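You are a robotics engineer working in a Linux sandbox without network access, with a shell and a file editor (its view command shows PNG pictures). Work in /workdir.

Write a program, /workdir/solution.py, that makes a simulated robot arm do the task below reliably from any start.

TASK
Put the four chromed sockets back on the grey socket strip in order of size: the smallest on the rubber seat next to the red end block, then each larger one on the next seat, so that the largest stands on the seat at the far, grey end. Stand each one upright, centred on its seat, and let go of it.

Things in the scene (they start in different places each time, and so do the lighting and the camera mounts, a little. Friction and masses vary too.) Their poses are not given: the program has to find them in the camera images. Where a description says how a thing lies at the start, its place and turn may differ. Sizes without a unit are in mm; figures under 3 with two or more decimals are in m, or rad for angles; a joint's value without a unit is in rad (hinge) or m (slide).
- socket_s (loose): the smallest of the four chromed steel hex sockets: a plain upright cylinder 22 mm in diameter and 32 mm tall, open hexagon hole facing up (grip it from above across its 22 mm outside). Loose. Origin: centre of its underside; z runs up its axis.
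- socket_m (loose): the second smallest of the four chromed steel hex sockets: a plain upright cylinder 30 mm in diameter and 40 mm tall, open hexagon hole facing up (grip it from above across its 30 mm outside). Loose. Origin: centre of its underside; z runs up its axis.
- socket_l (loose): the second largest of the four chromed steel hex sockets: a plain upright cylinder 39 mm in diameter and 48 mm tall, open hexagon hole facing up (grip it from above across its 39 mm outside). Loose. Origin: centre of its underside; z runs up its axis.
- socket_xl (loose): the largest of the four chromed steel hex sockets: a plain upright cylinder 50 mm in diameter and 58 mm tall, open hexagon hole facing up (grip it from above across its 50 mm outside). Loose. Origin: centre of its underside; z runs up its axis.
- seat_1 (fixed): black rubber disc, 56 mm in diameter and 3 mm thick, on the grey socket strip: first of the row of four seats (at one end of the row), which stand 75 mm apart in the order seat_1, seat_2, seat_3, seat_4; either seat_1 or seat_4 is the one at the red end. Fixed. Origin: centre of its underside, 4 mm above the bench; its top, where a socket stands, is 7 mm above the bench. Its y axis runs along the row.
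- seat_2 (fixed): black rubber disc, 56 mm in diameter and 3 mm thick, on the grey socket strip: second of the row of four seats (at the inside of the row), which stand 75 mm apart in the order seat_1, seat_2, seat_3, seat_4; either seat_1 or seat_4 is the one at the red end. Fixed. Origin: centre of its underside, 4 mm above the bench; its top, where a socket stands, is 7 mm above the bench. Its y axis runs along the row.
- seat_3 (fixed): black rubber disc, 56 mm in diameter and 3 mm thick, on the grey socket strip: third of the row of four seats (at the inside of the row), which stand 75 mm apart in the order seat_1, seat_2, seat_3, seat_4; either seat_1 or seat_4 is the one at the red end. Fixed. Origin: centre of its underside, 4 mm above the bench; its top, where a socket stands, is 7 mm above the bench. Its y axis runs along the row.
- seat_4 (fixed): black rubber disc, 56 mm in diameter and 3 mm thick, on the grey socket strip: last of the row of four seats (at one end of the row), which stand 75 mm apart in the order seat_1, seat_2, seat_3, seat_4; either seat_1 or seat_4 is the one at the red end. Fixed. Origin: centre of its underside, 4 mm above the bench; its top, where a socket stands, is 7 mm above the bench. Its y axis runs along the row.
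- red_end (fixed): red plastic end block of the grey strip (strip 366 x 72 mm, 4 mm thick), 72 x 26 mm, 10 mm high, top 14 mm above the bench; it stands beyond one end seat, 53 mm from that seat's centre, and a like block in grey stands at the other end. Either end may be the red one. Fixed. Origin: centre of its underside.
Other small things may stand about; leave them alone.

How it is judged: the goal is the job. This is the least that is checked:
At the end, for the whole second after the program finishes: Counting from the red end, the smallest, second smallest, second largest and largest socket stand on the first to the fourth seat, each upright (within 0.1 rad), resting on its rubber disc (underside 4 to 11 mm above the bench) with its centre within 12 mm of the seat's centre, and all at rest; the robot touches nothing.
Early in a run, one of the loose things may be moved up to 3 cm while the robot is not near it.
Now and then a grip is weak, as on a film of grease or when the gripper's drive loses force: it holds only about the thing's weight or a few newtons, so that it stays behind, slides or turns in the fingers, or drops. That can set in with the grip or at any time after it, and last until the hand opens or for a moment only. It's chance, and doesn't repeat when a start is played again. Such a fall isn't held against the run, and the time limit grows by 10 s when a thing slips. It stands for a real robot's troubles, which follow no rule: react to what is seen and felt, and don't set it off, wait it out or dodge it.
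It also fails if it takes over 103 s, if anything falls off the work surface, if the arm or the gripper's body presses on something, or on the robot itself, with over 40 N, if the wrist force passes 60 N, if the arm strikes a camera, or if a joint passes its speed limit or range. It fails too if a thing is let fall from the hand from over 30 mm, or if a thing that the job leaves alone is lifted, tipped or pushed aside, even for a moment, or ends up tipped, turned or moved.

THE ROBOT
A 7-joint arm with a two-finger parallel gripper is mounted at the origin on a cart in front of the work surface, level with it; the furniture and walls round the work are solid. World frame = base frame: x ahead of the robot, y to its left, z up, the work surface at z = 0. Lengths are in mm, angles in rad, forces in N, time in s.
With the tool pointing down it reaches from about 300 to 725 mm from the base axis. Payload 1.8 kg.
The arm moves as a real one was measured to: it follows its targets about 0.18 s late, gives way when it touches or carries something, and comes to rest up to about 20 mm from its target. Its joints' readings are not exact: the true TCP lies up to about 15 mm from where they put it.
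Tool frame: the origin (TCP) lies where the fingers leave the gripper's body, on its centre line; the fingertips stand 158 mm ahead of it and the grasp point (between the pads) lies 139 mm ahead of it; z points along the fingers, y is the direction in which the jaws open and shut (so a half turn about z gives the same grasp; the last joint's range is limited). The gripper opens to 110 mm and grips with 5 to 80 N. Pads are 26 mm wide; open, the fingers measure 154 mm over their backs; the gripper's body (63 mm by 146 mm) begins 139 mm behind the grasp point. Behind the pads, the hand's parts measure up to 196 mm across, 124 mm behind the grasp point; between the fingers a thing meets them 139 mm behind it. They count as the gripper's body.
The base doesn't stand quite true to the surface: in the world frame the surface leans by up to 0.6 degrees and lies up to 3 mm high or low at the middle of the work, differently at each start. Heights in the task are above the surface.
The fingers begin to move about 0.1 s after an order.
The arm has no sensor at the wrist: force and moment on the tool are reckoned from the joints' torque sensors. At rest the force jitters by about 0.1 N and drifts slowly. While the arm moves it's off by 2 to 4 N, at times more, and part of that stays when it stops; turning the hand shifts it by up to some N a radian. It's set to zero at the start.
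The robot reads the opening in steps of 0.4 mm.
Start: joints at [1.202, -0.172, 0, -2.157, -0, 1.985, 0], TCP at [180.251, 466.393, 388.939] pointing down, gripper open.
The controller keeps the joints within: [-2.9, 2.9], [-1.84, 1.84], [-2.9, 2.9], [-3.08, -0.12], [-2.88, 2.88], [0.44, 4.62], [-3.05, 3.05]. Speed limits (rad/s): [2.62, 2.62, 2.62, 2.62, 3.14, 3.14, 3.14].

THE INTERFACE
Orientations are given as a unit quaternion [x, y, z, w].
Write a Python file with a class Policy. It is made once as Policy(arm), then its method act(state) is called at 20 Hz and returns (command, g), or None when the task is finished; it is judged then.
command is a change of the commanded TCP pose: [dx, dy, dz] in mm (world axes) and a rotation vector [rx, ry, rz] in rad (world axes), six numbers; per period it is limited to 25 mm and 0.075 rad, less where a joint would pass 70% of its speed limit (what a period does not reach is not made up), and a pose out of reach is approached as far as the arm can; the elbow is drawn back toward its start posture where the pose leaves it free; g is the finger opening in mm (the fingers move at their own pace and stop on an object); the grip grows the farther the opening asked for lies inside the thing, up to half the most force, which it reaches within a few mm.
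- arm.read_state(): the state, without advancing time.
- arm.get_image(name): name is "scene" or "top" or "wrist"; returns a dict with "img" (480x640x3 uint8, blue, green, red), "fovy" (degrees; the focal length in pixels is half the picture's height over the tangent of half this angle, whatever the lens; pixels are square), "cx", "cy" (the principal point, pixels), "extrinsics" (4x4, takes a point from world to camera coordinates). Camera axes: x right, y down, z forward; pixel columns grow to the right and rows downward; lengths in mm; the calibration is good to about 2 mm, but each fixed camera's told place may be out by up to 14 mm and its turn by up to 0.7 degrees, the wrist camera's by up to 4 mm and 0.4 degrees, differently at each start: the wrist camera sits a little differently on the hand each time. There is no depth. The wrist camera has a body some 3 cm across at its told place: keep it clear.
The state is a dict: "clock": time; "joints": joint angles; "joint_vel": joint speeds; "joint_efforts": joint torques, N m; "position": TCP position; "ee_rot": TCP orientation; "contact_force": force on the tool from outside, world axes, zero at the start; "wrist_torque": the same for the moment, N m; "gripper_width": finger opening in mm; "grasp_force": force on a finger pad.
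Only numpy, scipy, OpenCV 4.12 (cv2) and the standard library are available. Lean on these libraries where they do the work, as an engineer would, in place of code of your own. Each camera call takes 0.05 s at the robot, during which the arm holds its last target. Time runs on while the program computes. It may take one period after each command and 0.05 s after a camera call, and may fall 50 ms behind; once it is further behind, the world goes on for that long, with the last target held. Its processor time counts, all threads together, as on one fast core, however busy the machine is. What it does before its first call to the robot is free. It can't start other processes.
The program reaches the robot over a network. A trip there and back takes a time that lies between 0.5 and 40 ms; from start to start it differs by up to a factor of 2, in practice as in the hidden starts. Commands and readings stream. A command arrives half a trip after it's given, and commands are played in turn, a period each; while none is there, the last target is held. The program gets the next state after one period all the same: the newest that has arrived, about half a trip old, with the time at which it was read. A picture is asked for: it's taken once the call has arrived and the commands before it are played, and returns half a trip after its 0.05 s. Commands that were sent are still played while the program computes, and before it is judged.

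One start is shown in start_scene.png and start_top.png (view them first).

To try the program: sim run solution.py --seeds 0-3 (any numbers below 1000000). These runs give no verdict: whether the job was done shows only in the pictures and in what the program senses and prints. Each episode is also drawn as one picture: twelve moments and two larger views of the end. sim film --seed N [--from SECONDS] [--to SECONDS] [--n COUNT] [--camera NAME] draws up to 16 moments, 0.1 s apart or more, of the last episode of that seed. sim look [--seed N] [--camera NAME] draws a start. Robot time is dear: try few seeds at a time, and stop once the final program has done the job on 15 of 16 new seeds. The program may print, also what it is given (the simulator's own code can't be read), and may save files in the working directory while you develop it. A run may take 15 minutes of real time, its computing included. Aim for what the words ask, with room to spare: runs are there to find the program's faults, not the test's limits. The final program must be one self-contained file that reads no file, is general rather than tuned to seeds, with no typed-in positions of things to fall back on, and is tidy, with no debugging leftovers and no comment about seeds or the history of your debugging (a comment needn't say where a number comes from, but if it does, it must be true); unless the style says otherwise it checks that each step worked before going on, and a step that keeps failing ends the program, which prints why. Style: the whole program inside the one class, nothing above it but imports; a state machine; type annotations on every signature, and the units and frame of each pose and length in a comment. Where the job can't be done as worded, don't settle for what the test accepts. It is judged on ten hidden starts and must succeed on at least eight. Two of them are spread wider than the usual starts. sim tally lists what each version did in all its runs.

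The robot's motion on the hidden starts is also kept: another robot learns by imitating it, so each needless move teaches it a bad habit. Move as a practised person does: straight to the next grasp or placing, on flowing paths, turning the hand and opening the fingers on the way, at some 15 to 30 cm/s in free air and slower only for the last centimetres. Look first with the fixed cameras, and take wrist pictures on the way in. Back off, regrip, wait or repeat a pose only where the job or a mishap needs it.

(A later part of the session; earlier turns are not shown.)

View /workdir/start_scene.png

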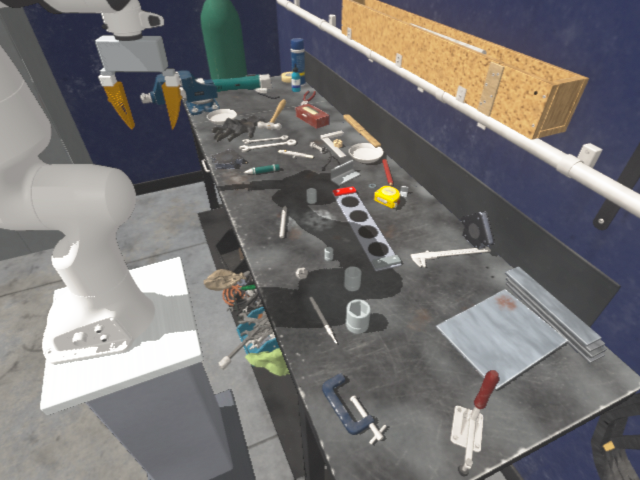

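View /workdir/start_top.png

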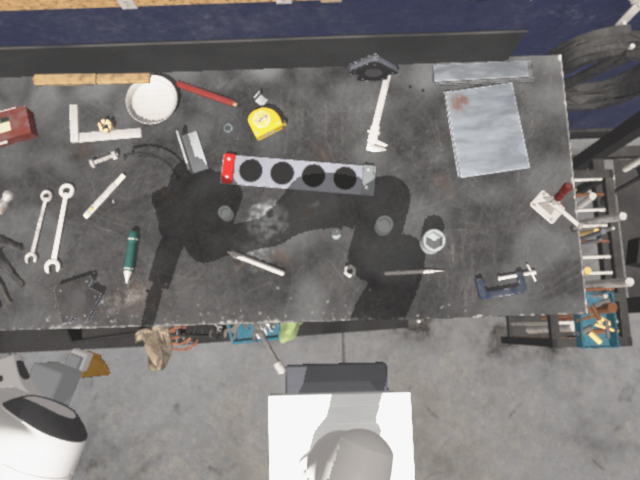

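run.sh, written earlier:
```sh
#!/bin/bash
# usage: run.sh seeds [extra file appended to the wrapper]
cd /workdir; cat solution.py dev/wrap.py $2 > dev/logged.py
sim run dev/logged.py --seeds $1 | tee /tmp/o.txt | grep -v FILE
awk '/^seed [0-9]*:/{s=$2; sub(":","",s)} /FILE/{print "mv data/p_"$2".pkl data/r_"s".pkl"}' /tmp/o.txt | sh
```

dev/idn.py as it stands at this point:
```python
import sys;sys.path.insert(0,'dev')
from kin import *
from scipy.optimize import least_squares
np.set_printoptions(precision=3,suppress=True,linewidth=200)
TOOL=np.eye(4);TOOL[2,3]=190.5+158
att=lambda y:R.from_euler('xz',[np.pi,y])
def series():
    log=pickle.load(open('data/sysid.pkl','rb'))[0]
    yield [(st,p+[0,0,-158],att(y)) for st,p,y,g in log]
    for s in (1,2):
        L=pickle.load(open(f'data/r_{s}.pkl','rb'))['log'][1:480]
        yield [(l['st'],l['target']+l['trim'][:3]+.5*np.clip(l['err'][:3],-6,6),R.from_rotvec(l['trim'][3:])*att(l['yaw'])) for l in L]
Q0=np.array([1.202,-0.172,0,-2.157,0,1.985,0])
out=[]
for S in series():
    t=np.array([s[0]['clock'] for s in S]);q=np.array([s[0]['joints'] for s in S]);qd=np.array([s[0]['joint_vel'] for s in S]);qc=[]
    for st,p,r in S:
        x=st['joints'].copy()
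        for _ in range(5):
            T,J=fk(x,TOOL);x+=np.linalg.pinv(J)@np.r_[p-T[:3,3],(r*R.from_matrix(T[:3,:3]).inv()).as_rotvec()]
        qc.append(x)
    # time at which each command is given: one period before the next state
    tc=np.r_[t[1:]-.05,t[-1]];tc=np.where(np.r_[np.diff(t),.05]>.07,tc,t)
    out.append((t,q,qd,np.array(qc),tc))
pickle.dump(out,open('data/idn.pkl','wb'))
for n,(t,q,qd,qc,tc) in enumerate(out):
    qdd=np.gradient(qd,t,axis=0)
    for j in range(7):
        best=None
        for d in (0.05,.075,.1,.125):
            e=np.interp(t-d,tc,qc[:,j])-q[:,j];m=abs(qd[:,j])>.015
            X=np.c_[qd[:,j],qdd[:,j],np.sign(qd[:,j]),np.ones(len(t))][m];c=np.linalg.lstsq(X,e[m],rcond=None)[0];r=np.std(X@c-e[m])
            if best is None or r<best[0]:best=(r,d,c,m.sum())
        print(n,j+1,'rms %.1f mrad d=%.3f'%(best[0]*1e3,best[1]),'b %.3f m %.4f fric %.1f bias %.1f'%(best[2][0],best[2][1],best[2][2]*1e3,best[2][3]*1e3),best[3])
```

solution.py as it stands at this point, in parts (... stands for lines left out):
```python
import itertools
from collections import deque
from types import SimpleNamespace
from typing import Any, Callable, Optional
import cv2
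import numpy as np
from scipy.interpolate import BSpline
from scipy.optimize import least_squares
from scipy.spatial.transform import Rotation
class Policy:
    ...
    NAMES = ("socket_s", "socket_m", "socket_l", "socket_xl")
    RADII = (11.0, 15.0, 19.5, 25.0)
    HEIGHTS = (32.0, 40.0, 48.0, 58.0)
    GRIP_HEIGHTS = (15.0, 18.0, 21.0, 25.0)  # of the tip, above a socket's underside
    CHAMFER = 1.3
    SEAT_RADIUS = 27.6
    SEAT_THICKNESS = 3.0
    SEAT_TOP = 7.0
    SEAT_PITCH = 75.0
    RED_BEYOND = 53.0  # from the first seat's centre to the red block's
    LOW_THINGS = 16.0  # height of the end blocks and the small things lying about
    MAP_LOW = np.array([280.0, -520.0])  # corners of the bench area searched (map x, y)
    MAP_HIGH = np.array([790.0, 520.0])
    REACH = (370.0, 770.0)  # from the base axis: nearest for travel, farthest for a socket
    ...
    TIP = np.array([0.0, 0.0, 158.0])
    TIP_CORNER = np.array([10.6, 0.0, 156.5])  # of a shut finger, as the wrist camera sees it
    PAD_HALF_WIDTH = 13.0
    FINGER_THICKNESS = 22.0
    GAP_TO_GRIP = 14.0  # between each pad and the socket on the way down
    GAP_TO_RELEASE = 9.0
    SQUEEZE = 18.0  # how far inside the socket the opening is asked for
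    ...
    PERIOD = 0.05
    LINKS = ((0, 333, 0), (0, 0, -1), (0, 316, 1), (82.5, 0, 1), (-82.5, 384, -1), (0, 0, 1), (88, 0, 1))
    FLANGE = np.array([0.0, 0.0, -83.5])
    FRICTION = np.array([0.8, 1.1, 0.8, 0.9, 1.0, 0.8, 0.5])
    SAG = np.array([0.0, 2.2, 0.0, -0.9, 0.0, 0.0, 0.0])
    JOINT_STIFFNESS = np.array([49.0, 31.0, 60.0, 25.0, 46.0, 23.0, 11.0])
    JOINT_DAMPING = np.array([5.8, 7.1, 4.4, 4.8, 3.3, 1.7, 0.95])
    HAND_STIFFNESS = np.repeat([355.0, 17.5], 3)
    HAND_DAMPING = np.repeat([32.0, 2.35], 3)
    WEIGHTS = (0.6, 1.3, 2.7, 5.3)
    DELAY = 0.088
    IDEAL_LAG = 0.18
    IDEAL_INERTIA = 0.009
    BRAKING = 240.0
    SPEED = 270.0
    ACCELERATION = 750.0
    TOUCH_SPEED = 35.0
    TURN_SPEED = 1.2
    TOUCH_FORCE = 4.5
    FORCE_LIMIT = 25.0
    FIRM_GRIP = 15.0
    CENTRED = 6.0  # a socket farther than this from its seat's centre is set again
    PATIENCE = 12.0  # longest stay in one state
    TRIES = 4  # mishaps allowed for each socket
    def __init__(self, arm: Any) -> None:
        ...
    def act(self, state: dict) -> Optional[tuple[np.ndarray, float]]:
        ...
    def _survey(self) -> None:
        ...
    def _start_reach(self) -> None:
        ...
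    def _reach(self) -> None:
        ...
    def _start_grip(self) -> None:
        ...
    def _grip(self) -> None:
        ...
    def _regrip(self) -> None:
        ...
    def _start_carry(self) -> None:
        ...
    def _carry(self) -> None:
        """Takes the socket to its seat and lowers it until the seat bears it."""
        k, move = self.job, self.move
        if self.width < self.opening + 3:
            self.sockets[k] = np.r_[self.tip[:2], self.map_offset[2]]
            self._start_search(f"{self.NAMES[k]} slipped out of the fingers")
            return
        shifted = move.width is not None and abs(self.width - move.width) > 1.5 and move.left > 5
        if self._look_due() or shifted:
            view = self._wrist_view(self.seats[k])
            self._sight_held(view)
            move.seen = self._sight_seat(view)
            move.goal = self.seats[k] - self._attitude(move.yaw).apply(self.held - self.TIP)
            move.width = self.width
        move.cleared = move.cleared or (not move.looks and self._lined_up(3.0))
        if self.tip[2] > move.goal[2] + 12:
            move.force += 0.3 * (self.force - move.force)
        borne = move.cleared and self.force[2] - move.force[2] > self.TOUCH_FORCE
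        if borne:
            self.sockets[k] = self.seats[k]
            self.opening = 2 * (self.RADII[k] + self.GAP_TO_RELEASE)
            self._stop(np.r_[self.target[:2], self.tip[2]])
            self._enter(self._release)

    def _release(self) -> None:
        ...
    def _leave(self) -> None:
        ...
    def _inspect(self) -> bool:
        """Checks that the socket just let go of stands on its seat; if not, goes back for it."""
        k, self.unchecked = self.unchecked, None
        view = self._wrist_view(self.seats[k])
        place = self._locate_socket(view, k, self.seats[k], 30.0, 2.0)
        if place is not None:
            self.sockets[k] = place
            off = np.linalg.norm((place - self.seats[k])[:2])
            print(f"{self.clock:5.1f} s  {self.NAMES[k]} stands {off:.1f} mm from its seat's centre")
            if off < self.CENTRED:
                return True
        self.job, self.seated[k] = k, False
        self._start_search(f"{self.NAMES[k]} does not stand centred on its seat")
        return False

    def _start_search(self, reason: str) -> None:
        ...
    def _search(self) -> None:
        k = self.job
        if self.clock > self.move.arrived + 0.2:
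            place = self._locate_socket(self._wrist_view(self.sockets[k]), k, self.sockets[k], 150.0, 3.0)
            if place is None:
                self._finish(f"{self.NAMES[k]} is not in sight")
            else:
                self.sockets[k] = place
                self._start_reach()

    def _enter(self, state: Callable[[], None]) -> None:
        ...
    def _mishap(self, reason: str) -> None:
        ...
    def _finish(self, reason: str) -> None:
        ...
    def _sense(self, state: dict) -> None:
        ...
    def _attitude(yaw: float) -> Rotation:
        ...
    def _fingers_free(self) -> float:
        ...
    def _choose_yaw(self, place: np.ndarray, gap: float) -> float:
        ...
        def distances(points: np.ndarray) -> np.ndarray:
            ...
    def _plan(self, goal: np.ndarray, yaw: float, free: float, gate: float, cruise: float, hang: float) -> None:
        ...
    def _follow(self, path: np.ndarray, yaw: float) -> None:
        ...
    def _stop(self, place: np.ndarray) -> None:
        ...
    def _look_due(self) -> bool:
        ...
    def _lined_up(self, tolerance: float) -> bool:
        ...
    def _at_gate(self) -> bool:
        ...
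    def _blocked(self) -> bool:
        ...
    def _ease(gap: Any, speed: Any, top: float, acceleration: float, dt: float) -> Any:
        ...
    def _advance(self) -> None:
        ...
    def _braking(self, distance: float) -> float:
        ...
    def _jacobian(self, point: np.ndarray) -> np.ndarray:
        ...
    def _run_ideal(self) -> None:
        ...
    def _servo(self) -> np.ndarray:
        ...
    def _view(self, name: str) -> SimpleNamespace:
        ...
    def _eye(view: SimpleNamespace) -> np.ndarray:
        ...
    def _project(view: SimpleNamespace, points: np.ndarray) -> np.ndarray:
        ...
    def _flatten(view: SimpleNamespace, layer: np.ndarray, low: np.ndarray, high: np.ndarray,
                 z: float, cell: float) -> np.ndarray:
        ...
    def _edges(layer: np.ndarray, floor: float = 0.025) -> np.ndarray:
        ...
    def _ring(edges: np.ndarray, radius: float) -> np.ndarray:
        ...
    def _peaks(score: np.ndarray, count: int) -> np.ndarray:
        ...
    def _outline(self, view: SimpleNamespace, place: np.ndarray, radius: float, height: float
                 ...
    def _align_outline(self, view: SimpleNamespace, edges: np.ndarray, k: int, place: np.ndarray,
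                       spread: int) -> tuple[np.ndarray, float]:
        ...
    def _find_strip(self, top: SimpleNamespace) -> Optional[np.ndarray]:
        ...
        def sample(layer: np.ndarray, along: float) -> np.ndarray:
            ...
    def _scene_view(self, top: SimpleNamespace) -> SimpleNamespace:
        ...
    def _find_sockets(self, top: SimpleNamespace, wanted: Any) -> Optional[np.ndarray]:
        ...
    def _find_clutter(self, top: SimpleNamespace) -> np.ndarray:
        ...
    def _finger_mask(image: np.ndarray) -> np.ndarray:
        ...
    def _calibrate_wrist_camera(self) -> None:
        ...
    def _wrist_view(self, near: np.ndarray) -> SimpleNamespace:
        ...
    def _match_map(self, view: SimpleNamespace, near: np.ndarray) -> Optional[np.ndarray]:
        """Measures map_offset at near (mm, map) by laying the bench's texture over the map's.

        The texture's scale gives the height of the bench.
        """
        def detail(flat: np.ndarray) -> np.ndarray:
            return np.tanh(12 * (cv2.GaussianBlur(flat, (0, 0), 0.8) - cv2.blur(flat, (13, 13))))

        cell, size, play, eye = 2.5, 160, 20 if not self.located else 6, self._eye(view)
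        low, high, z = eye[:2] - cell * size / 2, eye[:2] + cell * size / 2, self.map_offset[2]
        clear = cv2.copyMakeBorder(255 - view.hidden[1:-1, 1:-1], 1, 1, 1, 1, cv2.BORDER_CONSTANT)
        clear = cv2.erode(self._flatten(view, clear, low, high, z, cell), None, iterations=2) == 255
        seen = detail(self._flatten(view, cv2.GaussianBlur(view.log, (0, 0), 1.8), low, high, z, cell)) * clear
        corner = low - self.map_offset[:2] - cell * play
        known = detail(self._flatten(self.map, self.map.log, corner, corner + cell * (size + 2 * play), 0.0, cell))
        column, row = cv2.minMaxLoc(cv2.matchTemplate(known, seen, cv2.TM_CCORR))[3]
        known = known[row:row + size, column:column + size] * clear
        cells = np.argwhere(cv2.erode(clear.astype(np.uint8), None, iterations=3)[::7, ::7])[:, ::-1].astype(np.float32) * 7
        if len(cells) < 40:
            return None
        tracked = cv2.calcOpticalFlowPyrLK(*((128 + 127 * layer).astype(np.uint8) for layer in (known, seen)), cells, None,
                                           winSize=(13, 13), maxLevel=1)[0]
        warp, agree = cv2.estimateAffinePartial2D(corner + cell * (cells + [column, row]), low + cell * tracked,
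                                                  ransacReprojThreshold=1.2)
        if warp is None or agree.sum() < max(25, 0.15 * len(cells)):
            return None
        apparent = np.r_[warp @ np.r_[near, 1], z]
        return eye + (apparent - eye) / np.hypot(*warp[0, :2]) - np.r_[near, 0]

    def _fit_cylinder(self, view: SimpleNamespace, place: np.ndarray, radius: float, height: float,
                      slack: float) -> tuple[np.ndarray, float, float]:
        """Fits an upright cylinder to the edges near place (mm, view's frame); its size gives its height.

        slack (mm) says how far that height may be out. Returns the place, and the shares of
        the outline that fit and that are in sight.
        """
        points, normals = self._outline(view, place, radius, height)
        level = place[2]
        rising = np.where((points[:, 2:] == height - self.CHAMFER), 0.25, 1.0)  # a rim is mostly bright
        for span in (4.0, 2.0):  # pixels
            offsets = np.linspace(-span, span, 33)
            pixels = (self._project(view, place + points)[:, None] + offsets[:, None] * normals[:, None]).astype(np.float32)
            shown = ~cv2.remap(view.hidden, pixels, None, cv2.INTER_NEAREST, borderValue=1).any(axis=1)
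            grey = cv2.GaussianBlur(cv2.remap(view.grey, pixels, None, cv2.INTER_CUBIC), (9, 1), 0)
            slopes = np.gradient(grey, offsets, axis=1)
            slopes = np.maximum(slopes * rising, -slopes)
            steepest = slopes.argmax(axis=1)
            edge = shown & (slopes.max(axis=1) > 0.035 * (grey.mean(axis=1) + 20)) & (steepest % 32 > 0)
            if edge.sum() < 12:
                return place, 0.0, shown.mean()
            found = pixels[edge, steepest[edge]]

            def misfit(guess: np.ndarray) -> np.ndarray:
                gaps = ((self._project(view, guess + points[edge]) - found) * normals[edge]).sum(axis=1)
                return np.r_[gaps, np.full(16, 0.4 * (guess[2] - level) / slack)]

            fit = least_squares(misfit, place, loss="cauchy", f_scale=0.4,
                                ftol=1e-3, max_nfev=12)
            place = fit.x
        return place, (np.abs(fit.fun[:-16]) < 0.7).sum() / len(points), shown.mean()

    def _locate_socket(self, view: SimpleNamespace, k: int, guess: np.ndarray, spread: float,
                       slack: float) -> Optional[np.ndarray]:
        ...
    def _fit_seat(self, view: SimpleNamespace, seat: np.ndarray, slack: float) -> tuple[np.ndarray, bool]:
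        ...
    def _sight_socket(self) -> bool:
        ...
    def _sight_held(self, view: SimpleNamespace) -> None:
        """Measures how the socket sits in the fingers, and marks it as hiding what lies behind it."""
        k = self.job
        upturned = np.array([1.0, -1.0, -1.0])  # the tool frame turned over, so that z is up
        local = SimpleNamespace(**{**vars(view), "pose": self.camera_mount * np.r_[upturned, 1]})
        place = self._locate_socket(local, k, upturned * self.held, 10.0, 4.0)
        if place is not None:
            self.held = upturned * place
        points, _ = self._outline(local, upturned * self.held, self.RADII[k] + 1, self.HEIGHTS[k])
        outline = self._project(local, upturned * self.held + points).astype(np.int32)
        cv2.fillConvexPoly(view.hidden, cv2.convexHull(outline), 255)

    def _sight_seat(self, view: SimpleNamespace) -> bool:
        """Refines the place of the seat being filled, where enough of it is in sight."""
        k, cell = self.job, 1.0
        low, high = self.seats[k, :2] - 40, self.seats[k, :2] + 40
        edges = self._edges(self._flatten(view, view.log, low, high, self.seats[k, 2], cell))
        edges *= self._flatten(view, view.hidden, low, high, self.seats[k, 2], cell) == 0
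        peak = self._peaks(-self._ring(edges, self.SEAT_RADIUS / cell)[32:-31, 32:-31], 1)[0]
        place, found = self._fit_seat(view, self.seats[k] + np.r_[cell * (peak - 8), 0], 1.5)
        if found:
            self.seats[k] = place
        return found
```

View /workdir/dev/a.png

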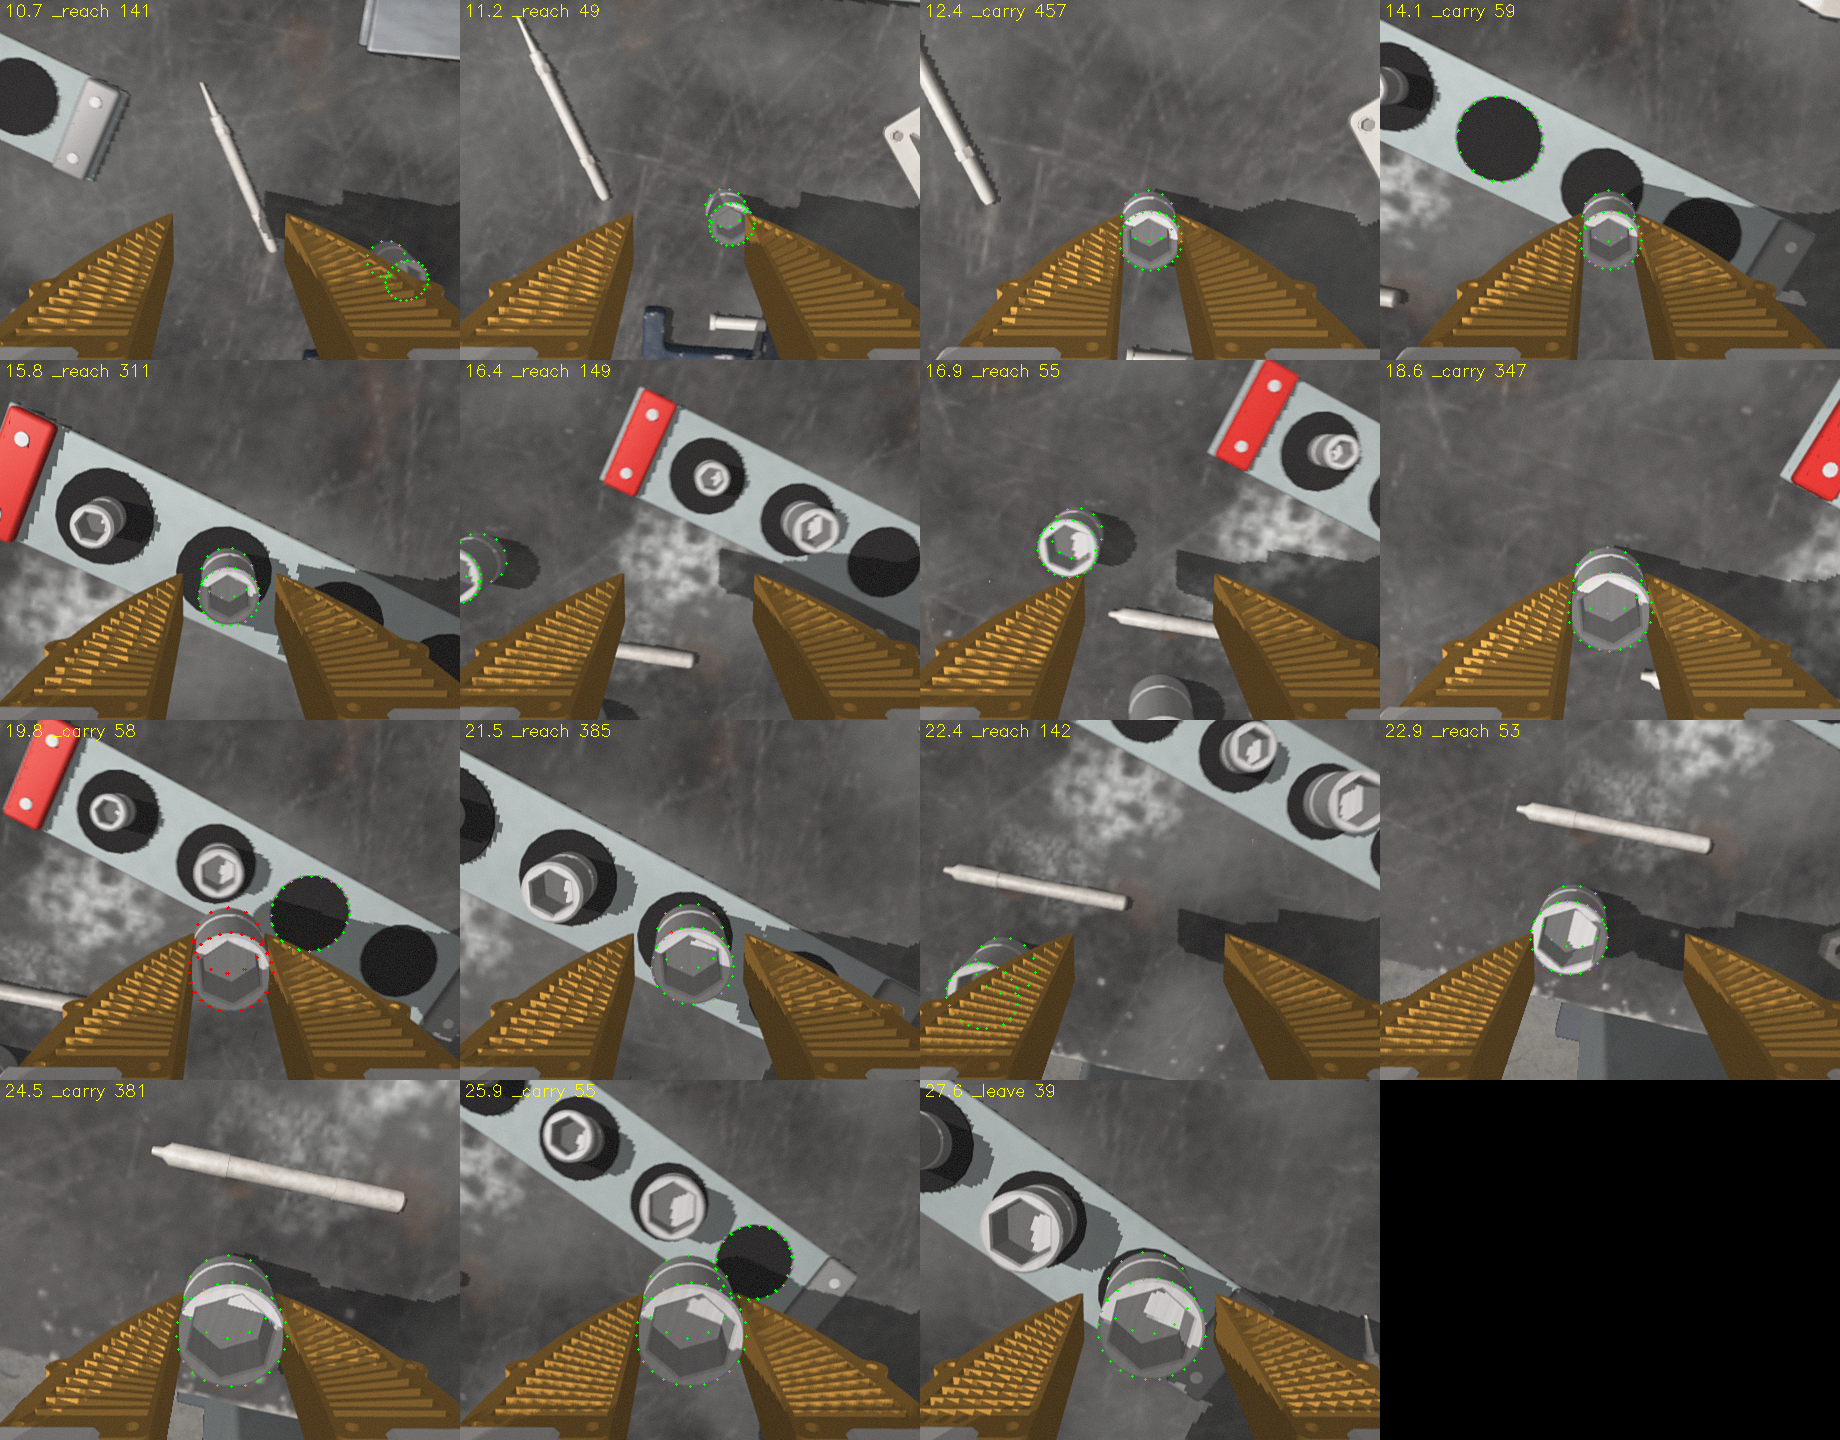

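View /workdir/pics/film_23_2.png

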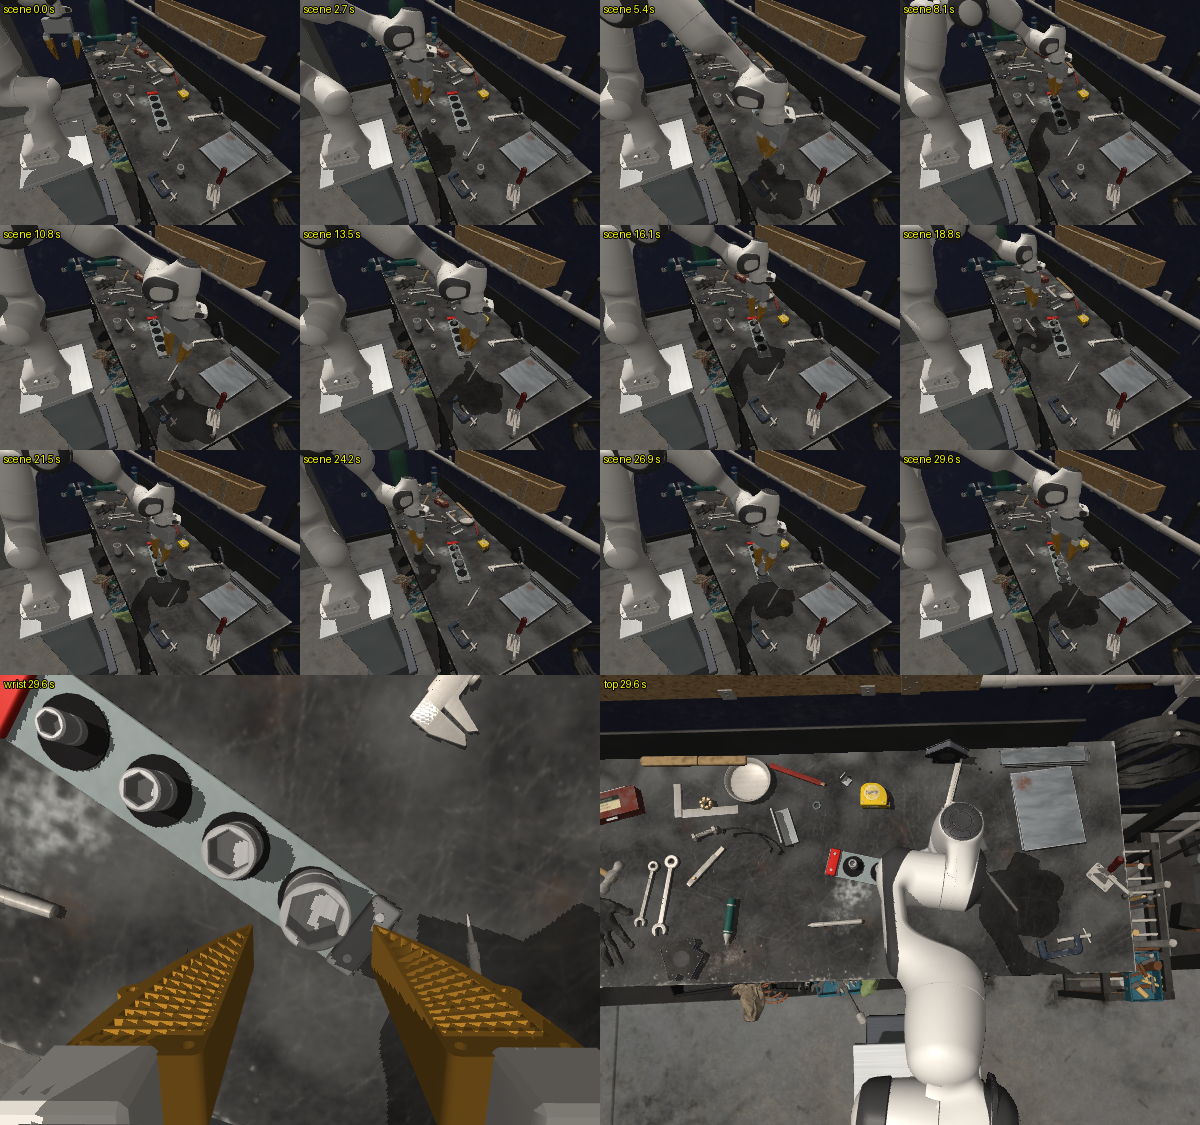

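```bash
cd /workdir; python3 - <<'E'
s=open('solution.py').read()
def rep(a,b):
    global s
    assert a in s,a;s=s.replace(a,b)
rep("(np.abs(fit.fun[:-16]) < 0.7).sum()","(np.abs(fit.fun[:-1]) < 1.0).sum()")
rep("np.r_[gaps, np.full(16, 0.4 * (guess[2] - level) / slack)]","np.r_[np.arctan(gaps / 1.2) * 1.2, 2 * (guess[2] - level) / slack]")
rep('''least_squares(misfit, place, loss="cauchy", f_scale=0.4,
                                ftol=1e-3, max_nfev=12)''','''least_squares(misfit, place, ftol=1e-3, max_nfev=12)''')
rep("np.arctan(gaps / 1.2) * 1.2","gaps / np.hypot(1, gaps / 0.9)")
rep("(np.abs(fit.fun[:-1]) < 1.0).sum()","(np.abs(fit.fun[:-1]) < 0.67).sum()")
rep('''            self.sockets[k] = place
            off =''','''            self.sockets[k] = place
            self._hide_socket(view, view, k, place)
            self._sight_seat(view, k)
            off =''')
rep('''        points, _ = self._outline(local, upturned * self.held, self.RADII[k] + 1, self.HEIGHTS[k])
        outline = self._project(local, upturned * self.held + points).astype(np.int32)
        cv2.fillConvexPoly(view.hidden, cv2.convexHull(outline), 255)
''','''        self._hide_socket(local, k, upturned * self.held)

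    def _hide_socket(self, view: SimpleNamespace, k: int, place: np.ndarray) -> None:
        """Marks socket k at place (mm, view's frame) as hiding what lies behind it."""
        points, _ = self._outline(view, place, self.RADII[k] + 0.5, self.HEIGHTS[k])
        cv2.fillConvexPoly(view.hidden, cv2.convexHull(self._project(view, place + points).astype(np.int32)), 255)
''')
rep("self._hide_socket(view, view, k, place)","self._hide_socket(view, k, place)")
rep('''    def _sight_seat(self, view: SimpleNamespace) -> bool:
        """Refines the place of the seat being filled, where enough of it is in sight."""
        k, cell = self.job, 1.0
''','''    def _sight_seat(self, view: SimpleNamespace, k: int) -> bool:
        """Refines the place of seat k, where enough of it is in sight."""
        cell = 1.0
''')
rep("self._sight_seat(view)","self._sight_seat(view, k)")
rep('''        if len(cells) < 40:
            return None
''','''        spots = corner + cell * (cells + [column, row])
        on_bench = np.linalg.norm(spots[:, None] - (self.seats - self.map_offset)[:, :2], axis=2).min(axis=1) > 52
        cells, spots = cells[on_bench], spots[on_bench]
        if len(cells) < 40:
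            return None
''')
rep('''cv2.estimateAffinePartial2D(corner + cell * (cells + [column, row]), low + cell * tracked,
                                                  ransacReprojThreshold=1.2)''','''cv2.estimateAffinePartial2D(spots, low + cell * tracked, ransacReprojThreshold=1.2)''')
open('solution.py','w').write(s)
s=open('dev/wrap.py').read()
s=s.replace("    def _dump","""    def _match_map(s,view,near):
        o=super()._match_map(view,near);s._a.pics[-1]['match']=o;return o
    def _dump""")
open('dev/wrap.py','w').write(s)
E
cat > dev/sum.py <<'E'
import sys,pickle,numpy as np
np.set_printoptions(precision=1,suppress=True,linewidth=220)
for s in sys.argv[1:]:
    d=pickle.load(open(f'data/r_{s}.pkl','rb'));L=d['log'];print('== seed',s,'shift',d['shift'],'maxcpu %.0f'%(1e3*max(l['cpu'] for l in L[1:])))
    w=[p for p in d['pics'] if 'match' in p];print(' match z',' '.join('--' if p['match'] is None else '%.0f'%p['match'][2] for p in w))
    print(' fits',' '.join('%s%d:%.0f/%.0f'%(d['pics'][f[0]]['state'][1],f[1][0],100*f[4],100*f[5]) for f in d['fits'] if f[0]>2 and f[5]>.1))
    t0=0
    for a,b in zip(L,L[1:]):
        t=b['st']['clock']
        if a['state']=='_grip' and b['state']=='_carry': print('  %.1f grip'%t,a['job'],a['tip']-a['goal'],'yaw %.2f'%a['yaw'],'w %.1f'%b['st']['gripper_width'],end='')
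        if a['state']=='_carry' and b['state']=='_release': print('  | %.1f place'%t,b['tip']-a['goal'],'yaw %.2f'%a['yaw'],'held',a['held'])
        if a['state']=='_carry' and b['state']=='_carry' and (b['st']['grasp_force']<30 or abs(a['st']['gripper_width']-b['st']['gripper_width'])>.8): print('\n     slip %.2f left %.0f w %.1f f %.1f'%(t,b['left'],b['st']['gripper_width'],b['st']['grasp_force']),end='')
E
time dev/run.sh 3-10; python3 dev/sum.py 3 4 5 6 7 8 9 10
```

```text
seed 3: ran (28.18 s, 0.27 s of it while the program computed)
  peaks (forces smoothed over 0.04 s; joint_speed as a share of its limit): {'wrist_N': 7.98, 'joint_speed': 0.25}
  printed:
      7.0 s  socket_s stands 2.7 mm from its seat's centre
     14.2 s  socket_m stands 1.8 mm from its seat's centre
     19.9 s  socket_l stands 1.0 mm from its seat's centre
     26.2 s  socket_xl stands 2.3 mm from its seat's centre
     26.9 s  all four sockets stand on their seats
seed 4: ran (10.82 s, 0.27 s of it while the program computed)
  peaks (forces smoothed over 0.04 s; joint_speed as a share of its limit): {'wrist_N': 4.21, 'joint_speed': 0.28}
  printed:
      4.2 s  the fingers did not close on socket_s
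      8.3 s  the fingers did not close on socket_s
      9.4 s  socket_s is not in sight
seed 5: ran (27.89 s, 0.26 s of it while the program computed)
  peaks (forces smoothed over 0.04 s; joint_speed as a share of its limit): {'wrist_N': 8.82, 'joint_speed': 0.34}
  printed:
      6.3 s  socket_s stands 2.9 mm from its seat's centre
     12.0 s  socket_m stands 1.3 mm from its seat's centre
     15.2 s  socket_l slipped out of the fingers
     21.1 s  socket_l stands 2.6 mm from its seat's centre
     25.9 s  socket_xl stands 3.0 mm from its seat's centre
     26.6 s  all four sockets stand on their seats
seed 6: ran (25.32 s, 0.27 s of it while the program computed)
  peaks (forces smoothed over 0.04 s; joint_speed as a share of its limit): {'wrist_N': 7.52, 'joint_speed': 0.18}
  printed:
      6.6 s  socket_s stands 2.1 mm from its seat's centre
     12.2 s  socket_m stands 1.8 mm from its seat's centre
     17.6 s  socket_l stands 1.3 mm from its seat's centre
     23.4 s  socket_xl stands 2.3 mm from its seat's centre
     24.0 s  all four sockets stand on their seats
seed 7: ran (26.32 s, 0.28 s of it while the program computed)
  peaks (forces smoothed over 0.04 s; joint_speed as a share of its limit): {'wrist_N': 7.91, 'joint_speed': 0.23}
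  printed:
      6.3 s  socket_s stands 1.5 mm from its seat's centre
     11.8 s  socket_m stands 2.8 mm from its seat's centre
     18.2 s  socket_l stands 1.6 mm from its seat's centre
     24.3 s  socket_xl stands 2.6 mm from its seat's centre
     25.0 s  all four sockets stand on their seats
seed 8: ran (28.11 s, 0.28 s of it while the program computed)
  peaks (forces smoothed over 0.04 s; joint_speed as a share of its limit): {'wrist_N': 10.65, 'joint_speed': 0.32}
  printed:
      7.0 s  socket_s stands 0.5 mm from its seat's centre
     11.6 s  socket_m stands 2.5 mm from its seat's centre
     14.4 s  socket_l slipped out of the fingers
     19.8 s  socket_l stands 1.0 mm from its seat's centre
     26.1 s  socket_xl stands 2.7 mm from its seat's centre
     26.8 s  all four sockets stand on their seats
seed 9: ran (25.66 s, 0.26 s of it while the program computed)
  peaks (forces smoothed over 0.04 s; joint_speed as a share of its limit): {'wrist_N': 8.16, 'joint_speed': 0.34}
  printed:
      7.5 s  socket_s stands 3.3 mm from its seat's centre
     11.6 s  socket_m stands 2.6 mm from its seat's centre
     17.6 s  socket_l stands 2.0 mm from its seat's centre
     23.7 s  socket_xl stands 3.8 mm from its seat's centre
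     24.3 s  all four sockets stand on their seats
seed 10: ran (25.66 s, 0.26 s of it while the program computed)
  peaks (forces smoothed over 0.04 s; joint_speed as a share of its limit): {'wrist_N': 8.95, 'joint_speed': 0.39}
  printed:
      7.2 s  socket_s stands 2.2 mm from its seat's centre
     12.7 s  socket_m stands 1.5 mm from its seat's centre
     18.4 s  socket_l stands 1.8 mm from its seat's centre
     23.7 s  socket_xl stands 1.5 mm from its seat's centre
     24.3 s  all four sockets stand on their seats
seed 3 drawn, picture: /workdir/pics/film_31_3.png
seed 4 drawn, picture: /workdir/pics/film_31_4.png
seed 5 drawn, picture: /workdir/pics/film_31_5.png
seed 6 drawn, picture: /workdir/pics/film_31_6.png
seed 7 drawn, picture: /workdir/pics/film_31_7.png
seed 8 drawn, picture: /workdir/pics/film_31_8.png
seed 9 drawn, picture: /workdir/pics/film_31_9.png
seed 10 drawn, picture: /workdir/pics/film_31_10.png
8 run
== seed 3 shift [ 0.1 -1.  -0.7] maxcpu 37
 match z 6 5 6 7 10 6 7 6 6 4 4 4 4 5 6 6 5 6 6 6
 fits r11:77/100 r11:94/100 c11:42/45 c11:39/45 c27:73/75 r11:94/100 r27:48/71 r15:89/100 r15:89/100 c15:51/56 c15:43/54 c27:69/69 r15:86/100 r27:60/60 r19:22/25 r25:80/100 r19:90/100 r25:82/100 c19:49/59 c19:43/58 c27:98/100 r19:80/100 r27:62/62 r25:80/100 r25:86/98 c25:49/63 c25:51/63 c27:62/62 l25:75/100 l27:0/23
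  3.6 grip 0 [ 1.4 -0.6  0. ] yaw 0.65 w 18.1  | 6.4 place [0.9 2.8 2.3] yaw 0.60 held [ -0.6   0.1 172.2]
  10.6 grip 1 [ 0.6  0.  -0.3] yaw 0.57 w 26.5  | 13.7 place [0.1 2.3 3.3] yaw 0.55 held [  0.3   0.2 174.6]
  16.7 grip 2 [ 0.5 -0.2 -0. ] yaw -0.38 w 35.9  | 19.4 place [0.2 0.1 2.4] yaw -0.35 held [ -0.6   0.1 179. ]
  22.7 grip 3 [ 0.2 -0.4  0.3] yaw -0.37 w 47.2  | 25.6 place [ 0.2 -0.7  1.7] yaw -0.48 held [ -0.1   0.2 183.1]
== seed 4 shift [ 0.2 -2.9  3.2] maxcpu 34
 match z 7 8 8 8 7 6
 fits r11:56/100 r11:57/100 s11:40/100 s11:53/100 r11:51/100 r11:48/100 r11:49/96 s11:42/100 s11:44/100
== seed 5 shift [ 1.3 -4.8  0.7] maxcpu 38
 match z 6 5 6 6 5 6 6 7 5 5 3 4 -- 9 4 4 3 -- 7 5 3 3 6 3 2
 fits r11:75/100 r11:68/100 c11:32/47 c27:60/62 c11:38/47 c27:100/100 r11:94/100 r27:62/65 r15:80/100 r15:95/100 c15:43/54 c15:43/54 c27:35/35 r15:87/100 r27:52/60 r19:83/100 r19:64/95 c19:37/63 c19:32/48 s19:77/100 r19:67/100 r19:72/100 c19:49/61 c19:57/61 c27:73/98 r19:78/100 r27:58/60 r25:85/100 r25:71/100 c25:57/65 c27:0/19 c25:58/66 c27:35/35 l25:81/100 l27:38/38
  3.7 grip 0 [ 1.5  0.  -0.5] yaw 0.39 w 18.5  | 5.8 place [ 1.3 -1.  -3.4] yaw 0.39 held [ -2.6   0.4 174.8]
  8.5 grip 1 [0.5 0.6 1.7] yaw 0.43 w 26.8  | 11.4 place [ 0.5 -0.2 -2.7] yaw 0.41 held [ -0.5   0.4 175.9]
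  14.5 grip 2 [-0.4 -1.2  1.2] yaw 0.27 w 35.9
     slip 14.71 left 369 w 35.9 f 16.4
     slip 14.76 left 358 w 37.4 f 6.4
     slip 14.81 left 345 w 37.4 f 5.7
     slip 14.86 left 331 w 37.4 f 5.6
     slip 14.91 left 318 w 37.0 f 5.5
     slip 15.04 left 304 w 25.3 f 0.0  17.8 grip 2 [-0.  -0.4 -0.2] yaw 0.26 w 35.5  | 20.6 place [-0.2 -0.  -4.3] yaw 0.26 held [  1.5   0.2 179.3]
  23.4 grip 3 [-0.3 -0.8  0.1] yaw 0.22 w 46.9  | 25.3 place [ 1.  -0.8 -2.3] yaw 0.33 held [  1.    0.1 183.9]
== seed 6 shift [ 1.3 -0.3 -2.2] maxcpu 32
 match z 10 9 10 8 9 8 9 7 7 7 7 8 7 7 8 8 8 9 7 7
 fits r11:90/100 r11:70/82 c11:47/47 c27:0/23 c11:42/47 c27:52/52 r11:96/100 r27:71/71 r19:61/72 r15:76/86 r19:53/60 c15:43/58 c15:53/61 c27:98/100 r15:82/100 r27:67/67 r19:24/30 r19:86/100 c19:57/62 c27:42/42 c19:54/62 c27:98/100 r19:73/100 r27:62/62 r25:85/100 r25:86/99 c25:57/64 c25:58/65 c27:50/50 l25:76/100
  3.5 grip 0 [0.6 1.9 0.1] yaw 1.17 w 18.5  | 6.1 place [ 0.8  2.  -1. ] yaw 0.99 held [ -2.2  -0.1 174. ]
  9.1 grip 1 [-0.4 -1.9  3.6] yaw 0.47 w 26.5  | 11.7 place [ 0.3 -0.4 -2.7] yaw 0.48 held [  1.5   0.5 181.8]
  14.8 grip 2 [-0.3 -1.1  0.2] yaw 0.44 w 35.9  | 17.0 place [0.5 0.1 1. ] yaw 0.41 held [  1.9  -0.1 179.3]
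  20.1 grip 3 [-0.3  1.2 -0. ] yaw 0.40 w 47.2  | 22.8 place [0.9 0.1 0.4] yaw 0.40 held [  0.1  -0.  182.2]
== seed 7 shift [-0.7 -0.5 -0.3] maxcpu 35
 match z 10 8 8 9 9 9 7 9 10 10 7 6 6 11 9 7 9 9 10 11
 fits r11:84/100 r15:78/100 r11:96/100 r15:82/100 c11:44/47 c11:42/44 c27:100/100 r11:95/100 r27:62/69 r15:89/100 r15:81/92 c15:48/56 c15:42/56 c27:98/100 r15:87/100 r27:48/56 r19:20/28 r19:80/100 c19:57/61 c19:44/61 c27:100/100 r19:80/100 r27:65/65 r25:46/54 r25:84/100 c25:47/66 c25:37/66 c27:100/100 l25:72/100 l27:35/35
  3.6 grip 0 [ 2.  -2.  -0.1] yaw 0.46 w 18.5  | 5.8 place [0.2 0.6 1.6] yaw 0.46 held [ -1.1  -0.1 171.5]
  9.0 grip 1 [ 0.4  0.3 -0.1] yaw 0.47 w 26.8  | 11.2 place [ 1.  -0.4 -0.1] yaw 0.48 held [  0.5  -0.1 173.8]
  14.6 grip 2 [-0.6 -2.  -0.3] yaw 0.37 w 35.9  | 17.7 place [ 0.7 -0.2  0.5] yaw 0.70 held [  2.1   0.3 179.4]
  20.7 grip 3 [-0.5 -0.6  1. ] yaw 0.54 w 47.2  | 23.8 place [ 0.8  0.3 -0.3] yaw 0.76 held [  1.3  -0.4 184.4]
== seed 8 shift [-0.9  0.1 -0.2] maxcpu 31
 match z 4 1 6 5 5 5 4 4 7 4 7 5 4 6 6 6 6 4 3 6 7 2 3 6 7
 fits r11:68/100 r11:63/85 r19:88/100 c11:40/40 c11:30/51 c11:29/51 c27:90/100 r11:94/100 r27:69/69 r15:88/100 r15:67/85 c15:43/51 c27:0/23 c15:38/53 c27:77/77 r15:78/100 r27:60/60 r19:88/100 r19:88/100 c19:42/62 c19:41/72 s19:89/100 r19:91/100 r19:80/100 c19:57/61 c19:56/62 c27:98/100 r19:69/100 r27:62/62 r25:88/98 c25:45/63 c25:51/65 c27:77/100 l25:66/100 l27:46/46
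  4.2 grip 0 [ 0.8  0.3 -1.2] yaw 0.85 w 18.5
     slip 4.36 left 276 w 18.1 f 16.5
     slip 4.41 left 265 w 20.0 f 5.3
     slip 4.46 left 252 w 16.3 f 40.1  | 6.5 place [-0.2  0.8 -0.5] yaw 0.83 held [ -0.2   0.1 171.3]
  8.7 grip 1 [ 0.4 -1.   2.7] yaw 0.80 w 25.3  | 11.0 place [ 0.9 -0.5 -1.7] yaw 0.77 held [  0.9   0.3 177.6]
  13.7 grip 2 [-1.4 -0.4  3. ] yaw 0.73 w 34.8
     slip 13.93 left 263 w 35.2 f 26.5
     slip 13.97 left 252 w 35.9 f 19.1
     slip 14.03 left 239 w 35.9 f 18.3
     slip 14.07 left 226 w 35.5 f 18.2
     slip 14.12 left 212 w 35.2 f 18.2
     slip 14.25 left 199 w 24.6 f 0.0  17.1 grip 2 [-0.1 -0.7 -0.3] yaw 0.75 w 34.8  | 19.2 place [-1.5 -0.4  1.9] yaw 0.75 held [  1.8  -0.2 178.7]
  22.9 grip 3 [0.8 0.5 0.3] yaw 0.33 w 46.5  | 25.6 place [-0.  -1.   1.6] yaw 0.72 held [  1.9  -0.3 180. ]
== seed 9 shift [ 2.  -1.5 -0.8] maxcpu 38
 match z 2 3 5 8 9 9 5 2 1 4 4 6 8 8 4 8 5 5 7 3 6
 fits r11:75/100 r15:72/100 r19:34/69 r11:51/75 r15:66/100 c11:35/45 c27:92/100 c11:44/48 c27:90/100 r11:83/100 r27:65/69 r15:70/100 r15:56/87 c15:47/57 c27:83/100 c15:47/57 c27:98/100 r15:77/100 r27:60/62 r19:72/100 r19:73/100 c19:48/63 c19:46/62 c19:52/62 c27:83/100 r19:67/100 r27:60/62 r25:79/100 r25:61/95 c25:48/63 c25:47/63 c27:73/73 l25:64/100 l27:0/21
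  4.8 grip 0 [ 1.4 -1.1 -1.6] yaw 0.61 w 18.5  | 6.9 place [ 1.4  0.4 -4.1] yaw 0.58 held [ -0.3  -0.1 170.7]
  9.3 grip 1 [-0.2 -0.4  0. ] yaw 0.56 w 26.8  | 11.1 place [-0.4 -0.9  1.7] yaw 0.54 held [  1.   -0.1 177.2]
  14.2 grip 2 [-1.  -1.6 -0.7] yaw 0.39 w 36.3
     slip 14.78 left 295 w 34.8 f 40.0  | 17.0 place [ 1.1  0.1 -0.6] yaw 0.45 held [  2.9  -0.4 178.3]
  20.6 grip 3 [-0.7  1.2 -0.7] yaw 0.47 w 46.5  | 23.1 place [ 1.6 -0.5  0.4] yaw 0.57 held [ -1.4  -0.1 183.6]
== seed 10 shift [-2.7  0.2  3.2] maxcpu 28
 match z 8 9 9 8 9 8 8 8 8 8 9 9 9 9 7 7 7 6 8 8
 fits r11:91/100 r11:84/90 c11:43/43 c11:43/47 c27:44/48 r11:97/100 r27:69/71 r15:92/100 r15:96/100 c15:57/57 c15:48/56 c27:65/65 r15:91/100 r27:62/62 r19:59/67 r19:86/100 c19:59/59 c19:49/62 c27:100/100 r19:81/100 r27:65/65 r25:95/100 r25:95/100 c25:59/64 c25:55/65 c27:100/100 l25:81/100
  3.1 grip 0 [0.9 0.8 0. ] yaw 1.20 w 18.5  | 6.6 place [ 1.3  0.  -1.9] yaw 0.67 held [ -1.2   0.1 172.3]
  9.6 grip 1 [-1.7  0.9  2.6] yaw 1.01 w 26.8  | 12.2 place [ 0.6  0.1 -0.1] yaw 0.79 held [  1.8   0.1 176.3]
  15.1 grip 2 [-0.3 -1.7 -0.3] yaw 0.41 w 35.9  | 17.8 place [ 0.8 -0.  -1.2] yaw 0.40 held [  1.3   0.1 180.5]
  20.5 grip 3 [ 0.3  0.2 -0.1] yaw 0.35 w 47.2  | 23.1 place [ 0.9  1.  -1.3] yaw 0.35 held [ -0.4   0.4 184. ]

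real	1m34.108s
user	0m0.043s
sys	0m0.015s
```

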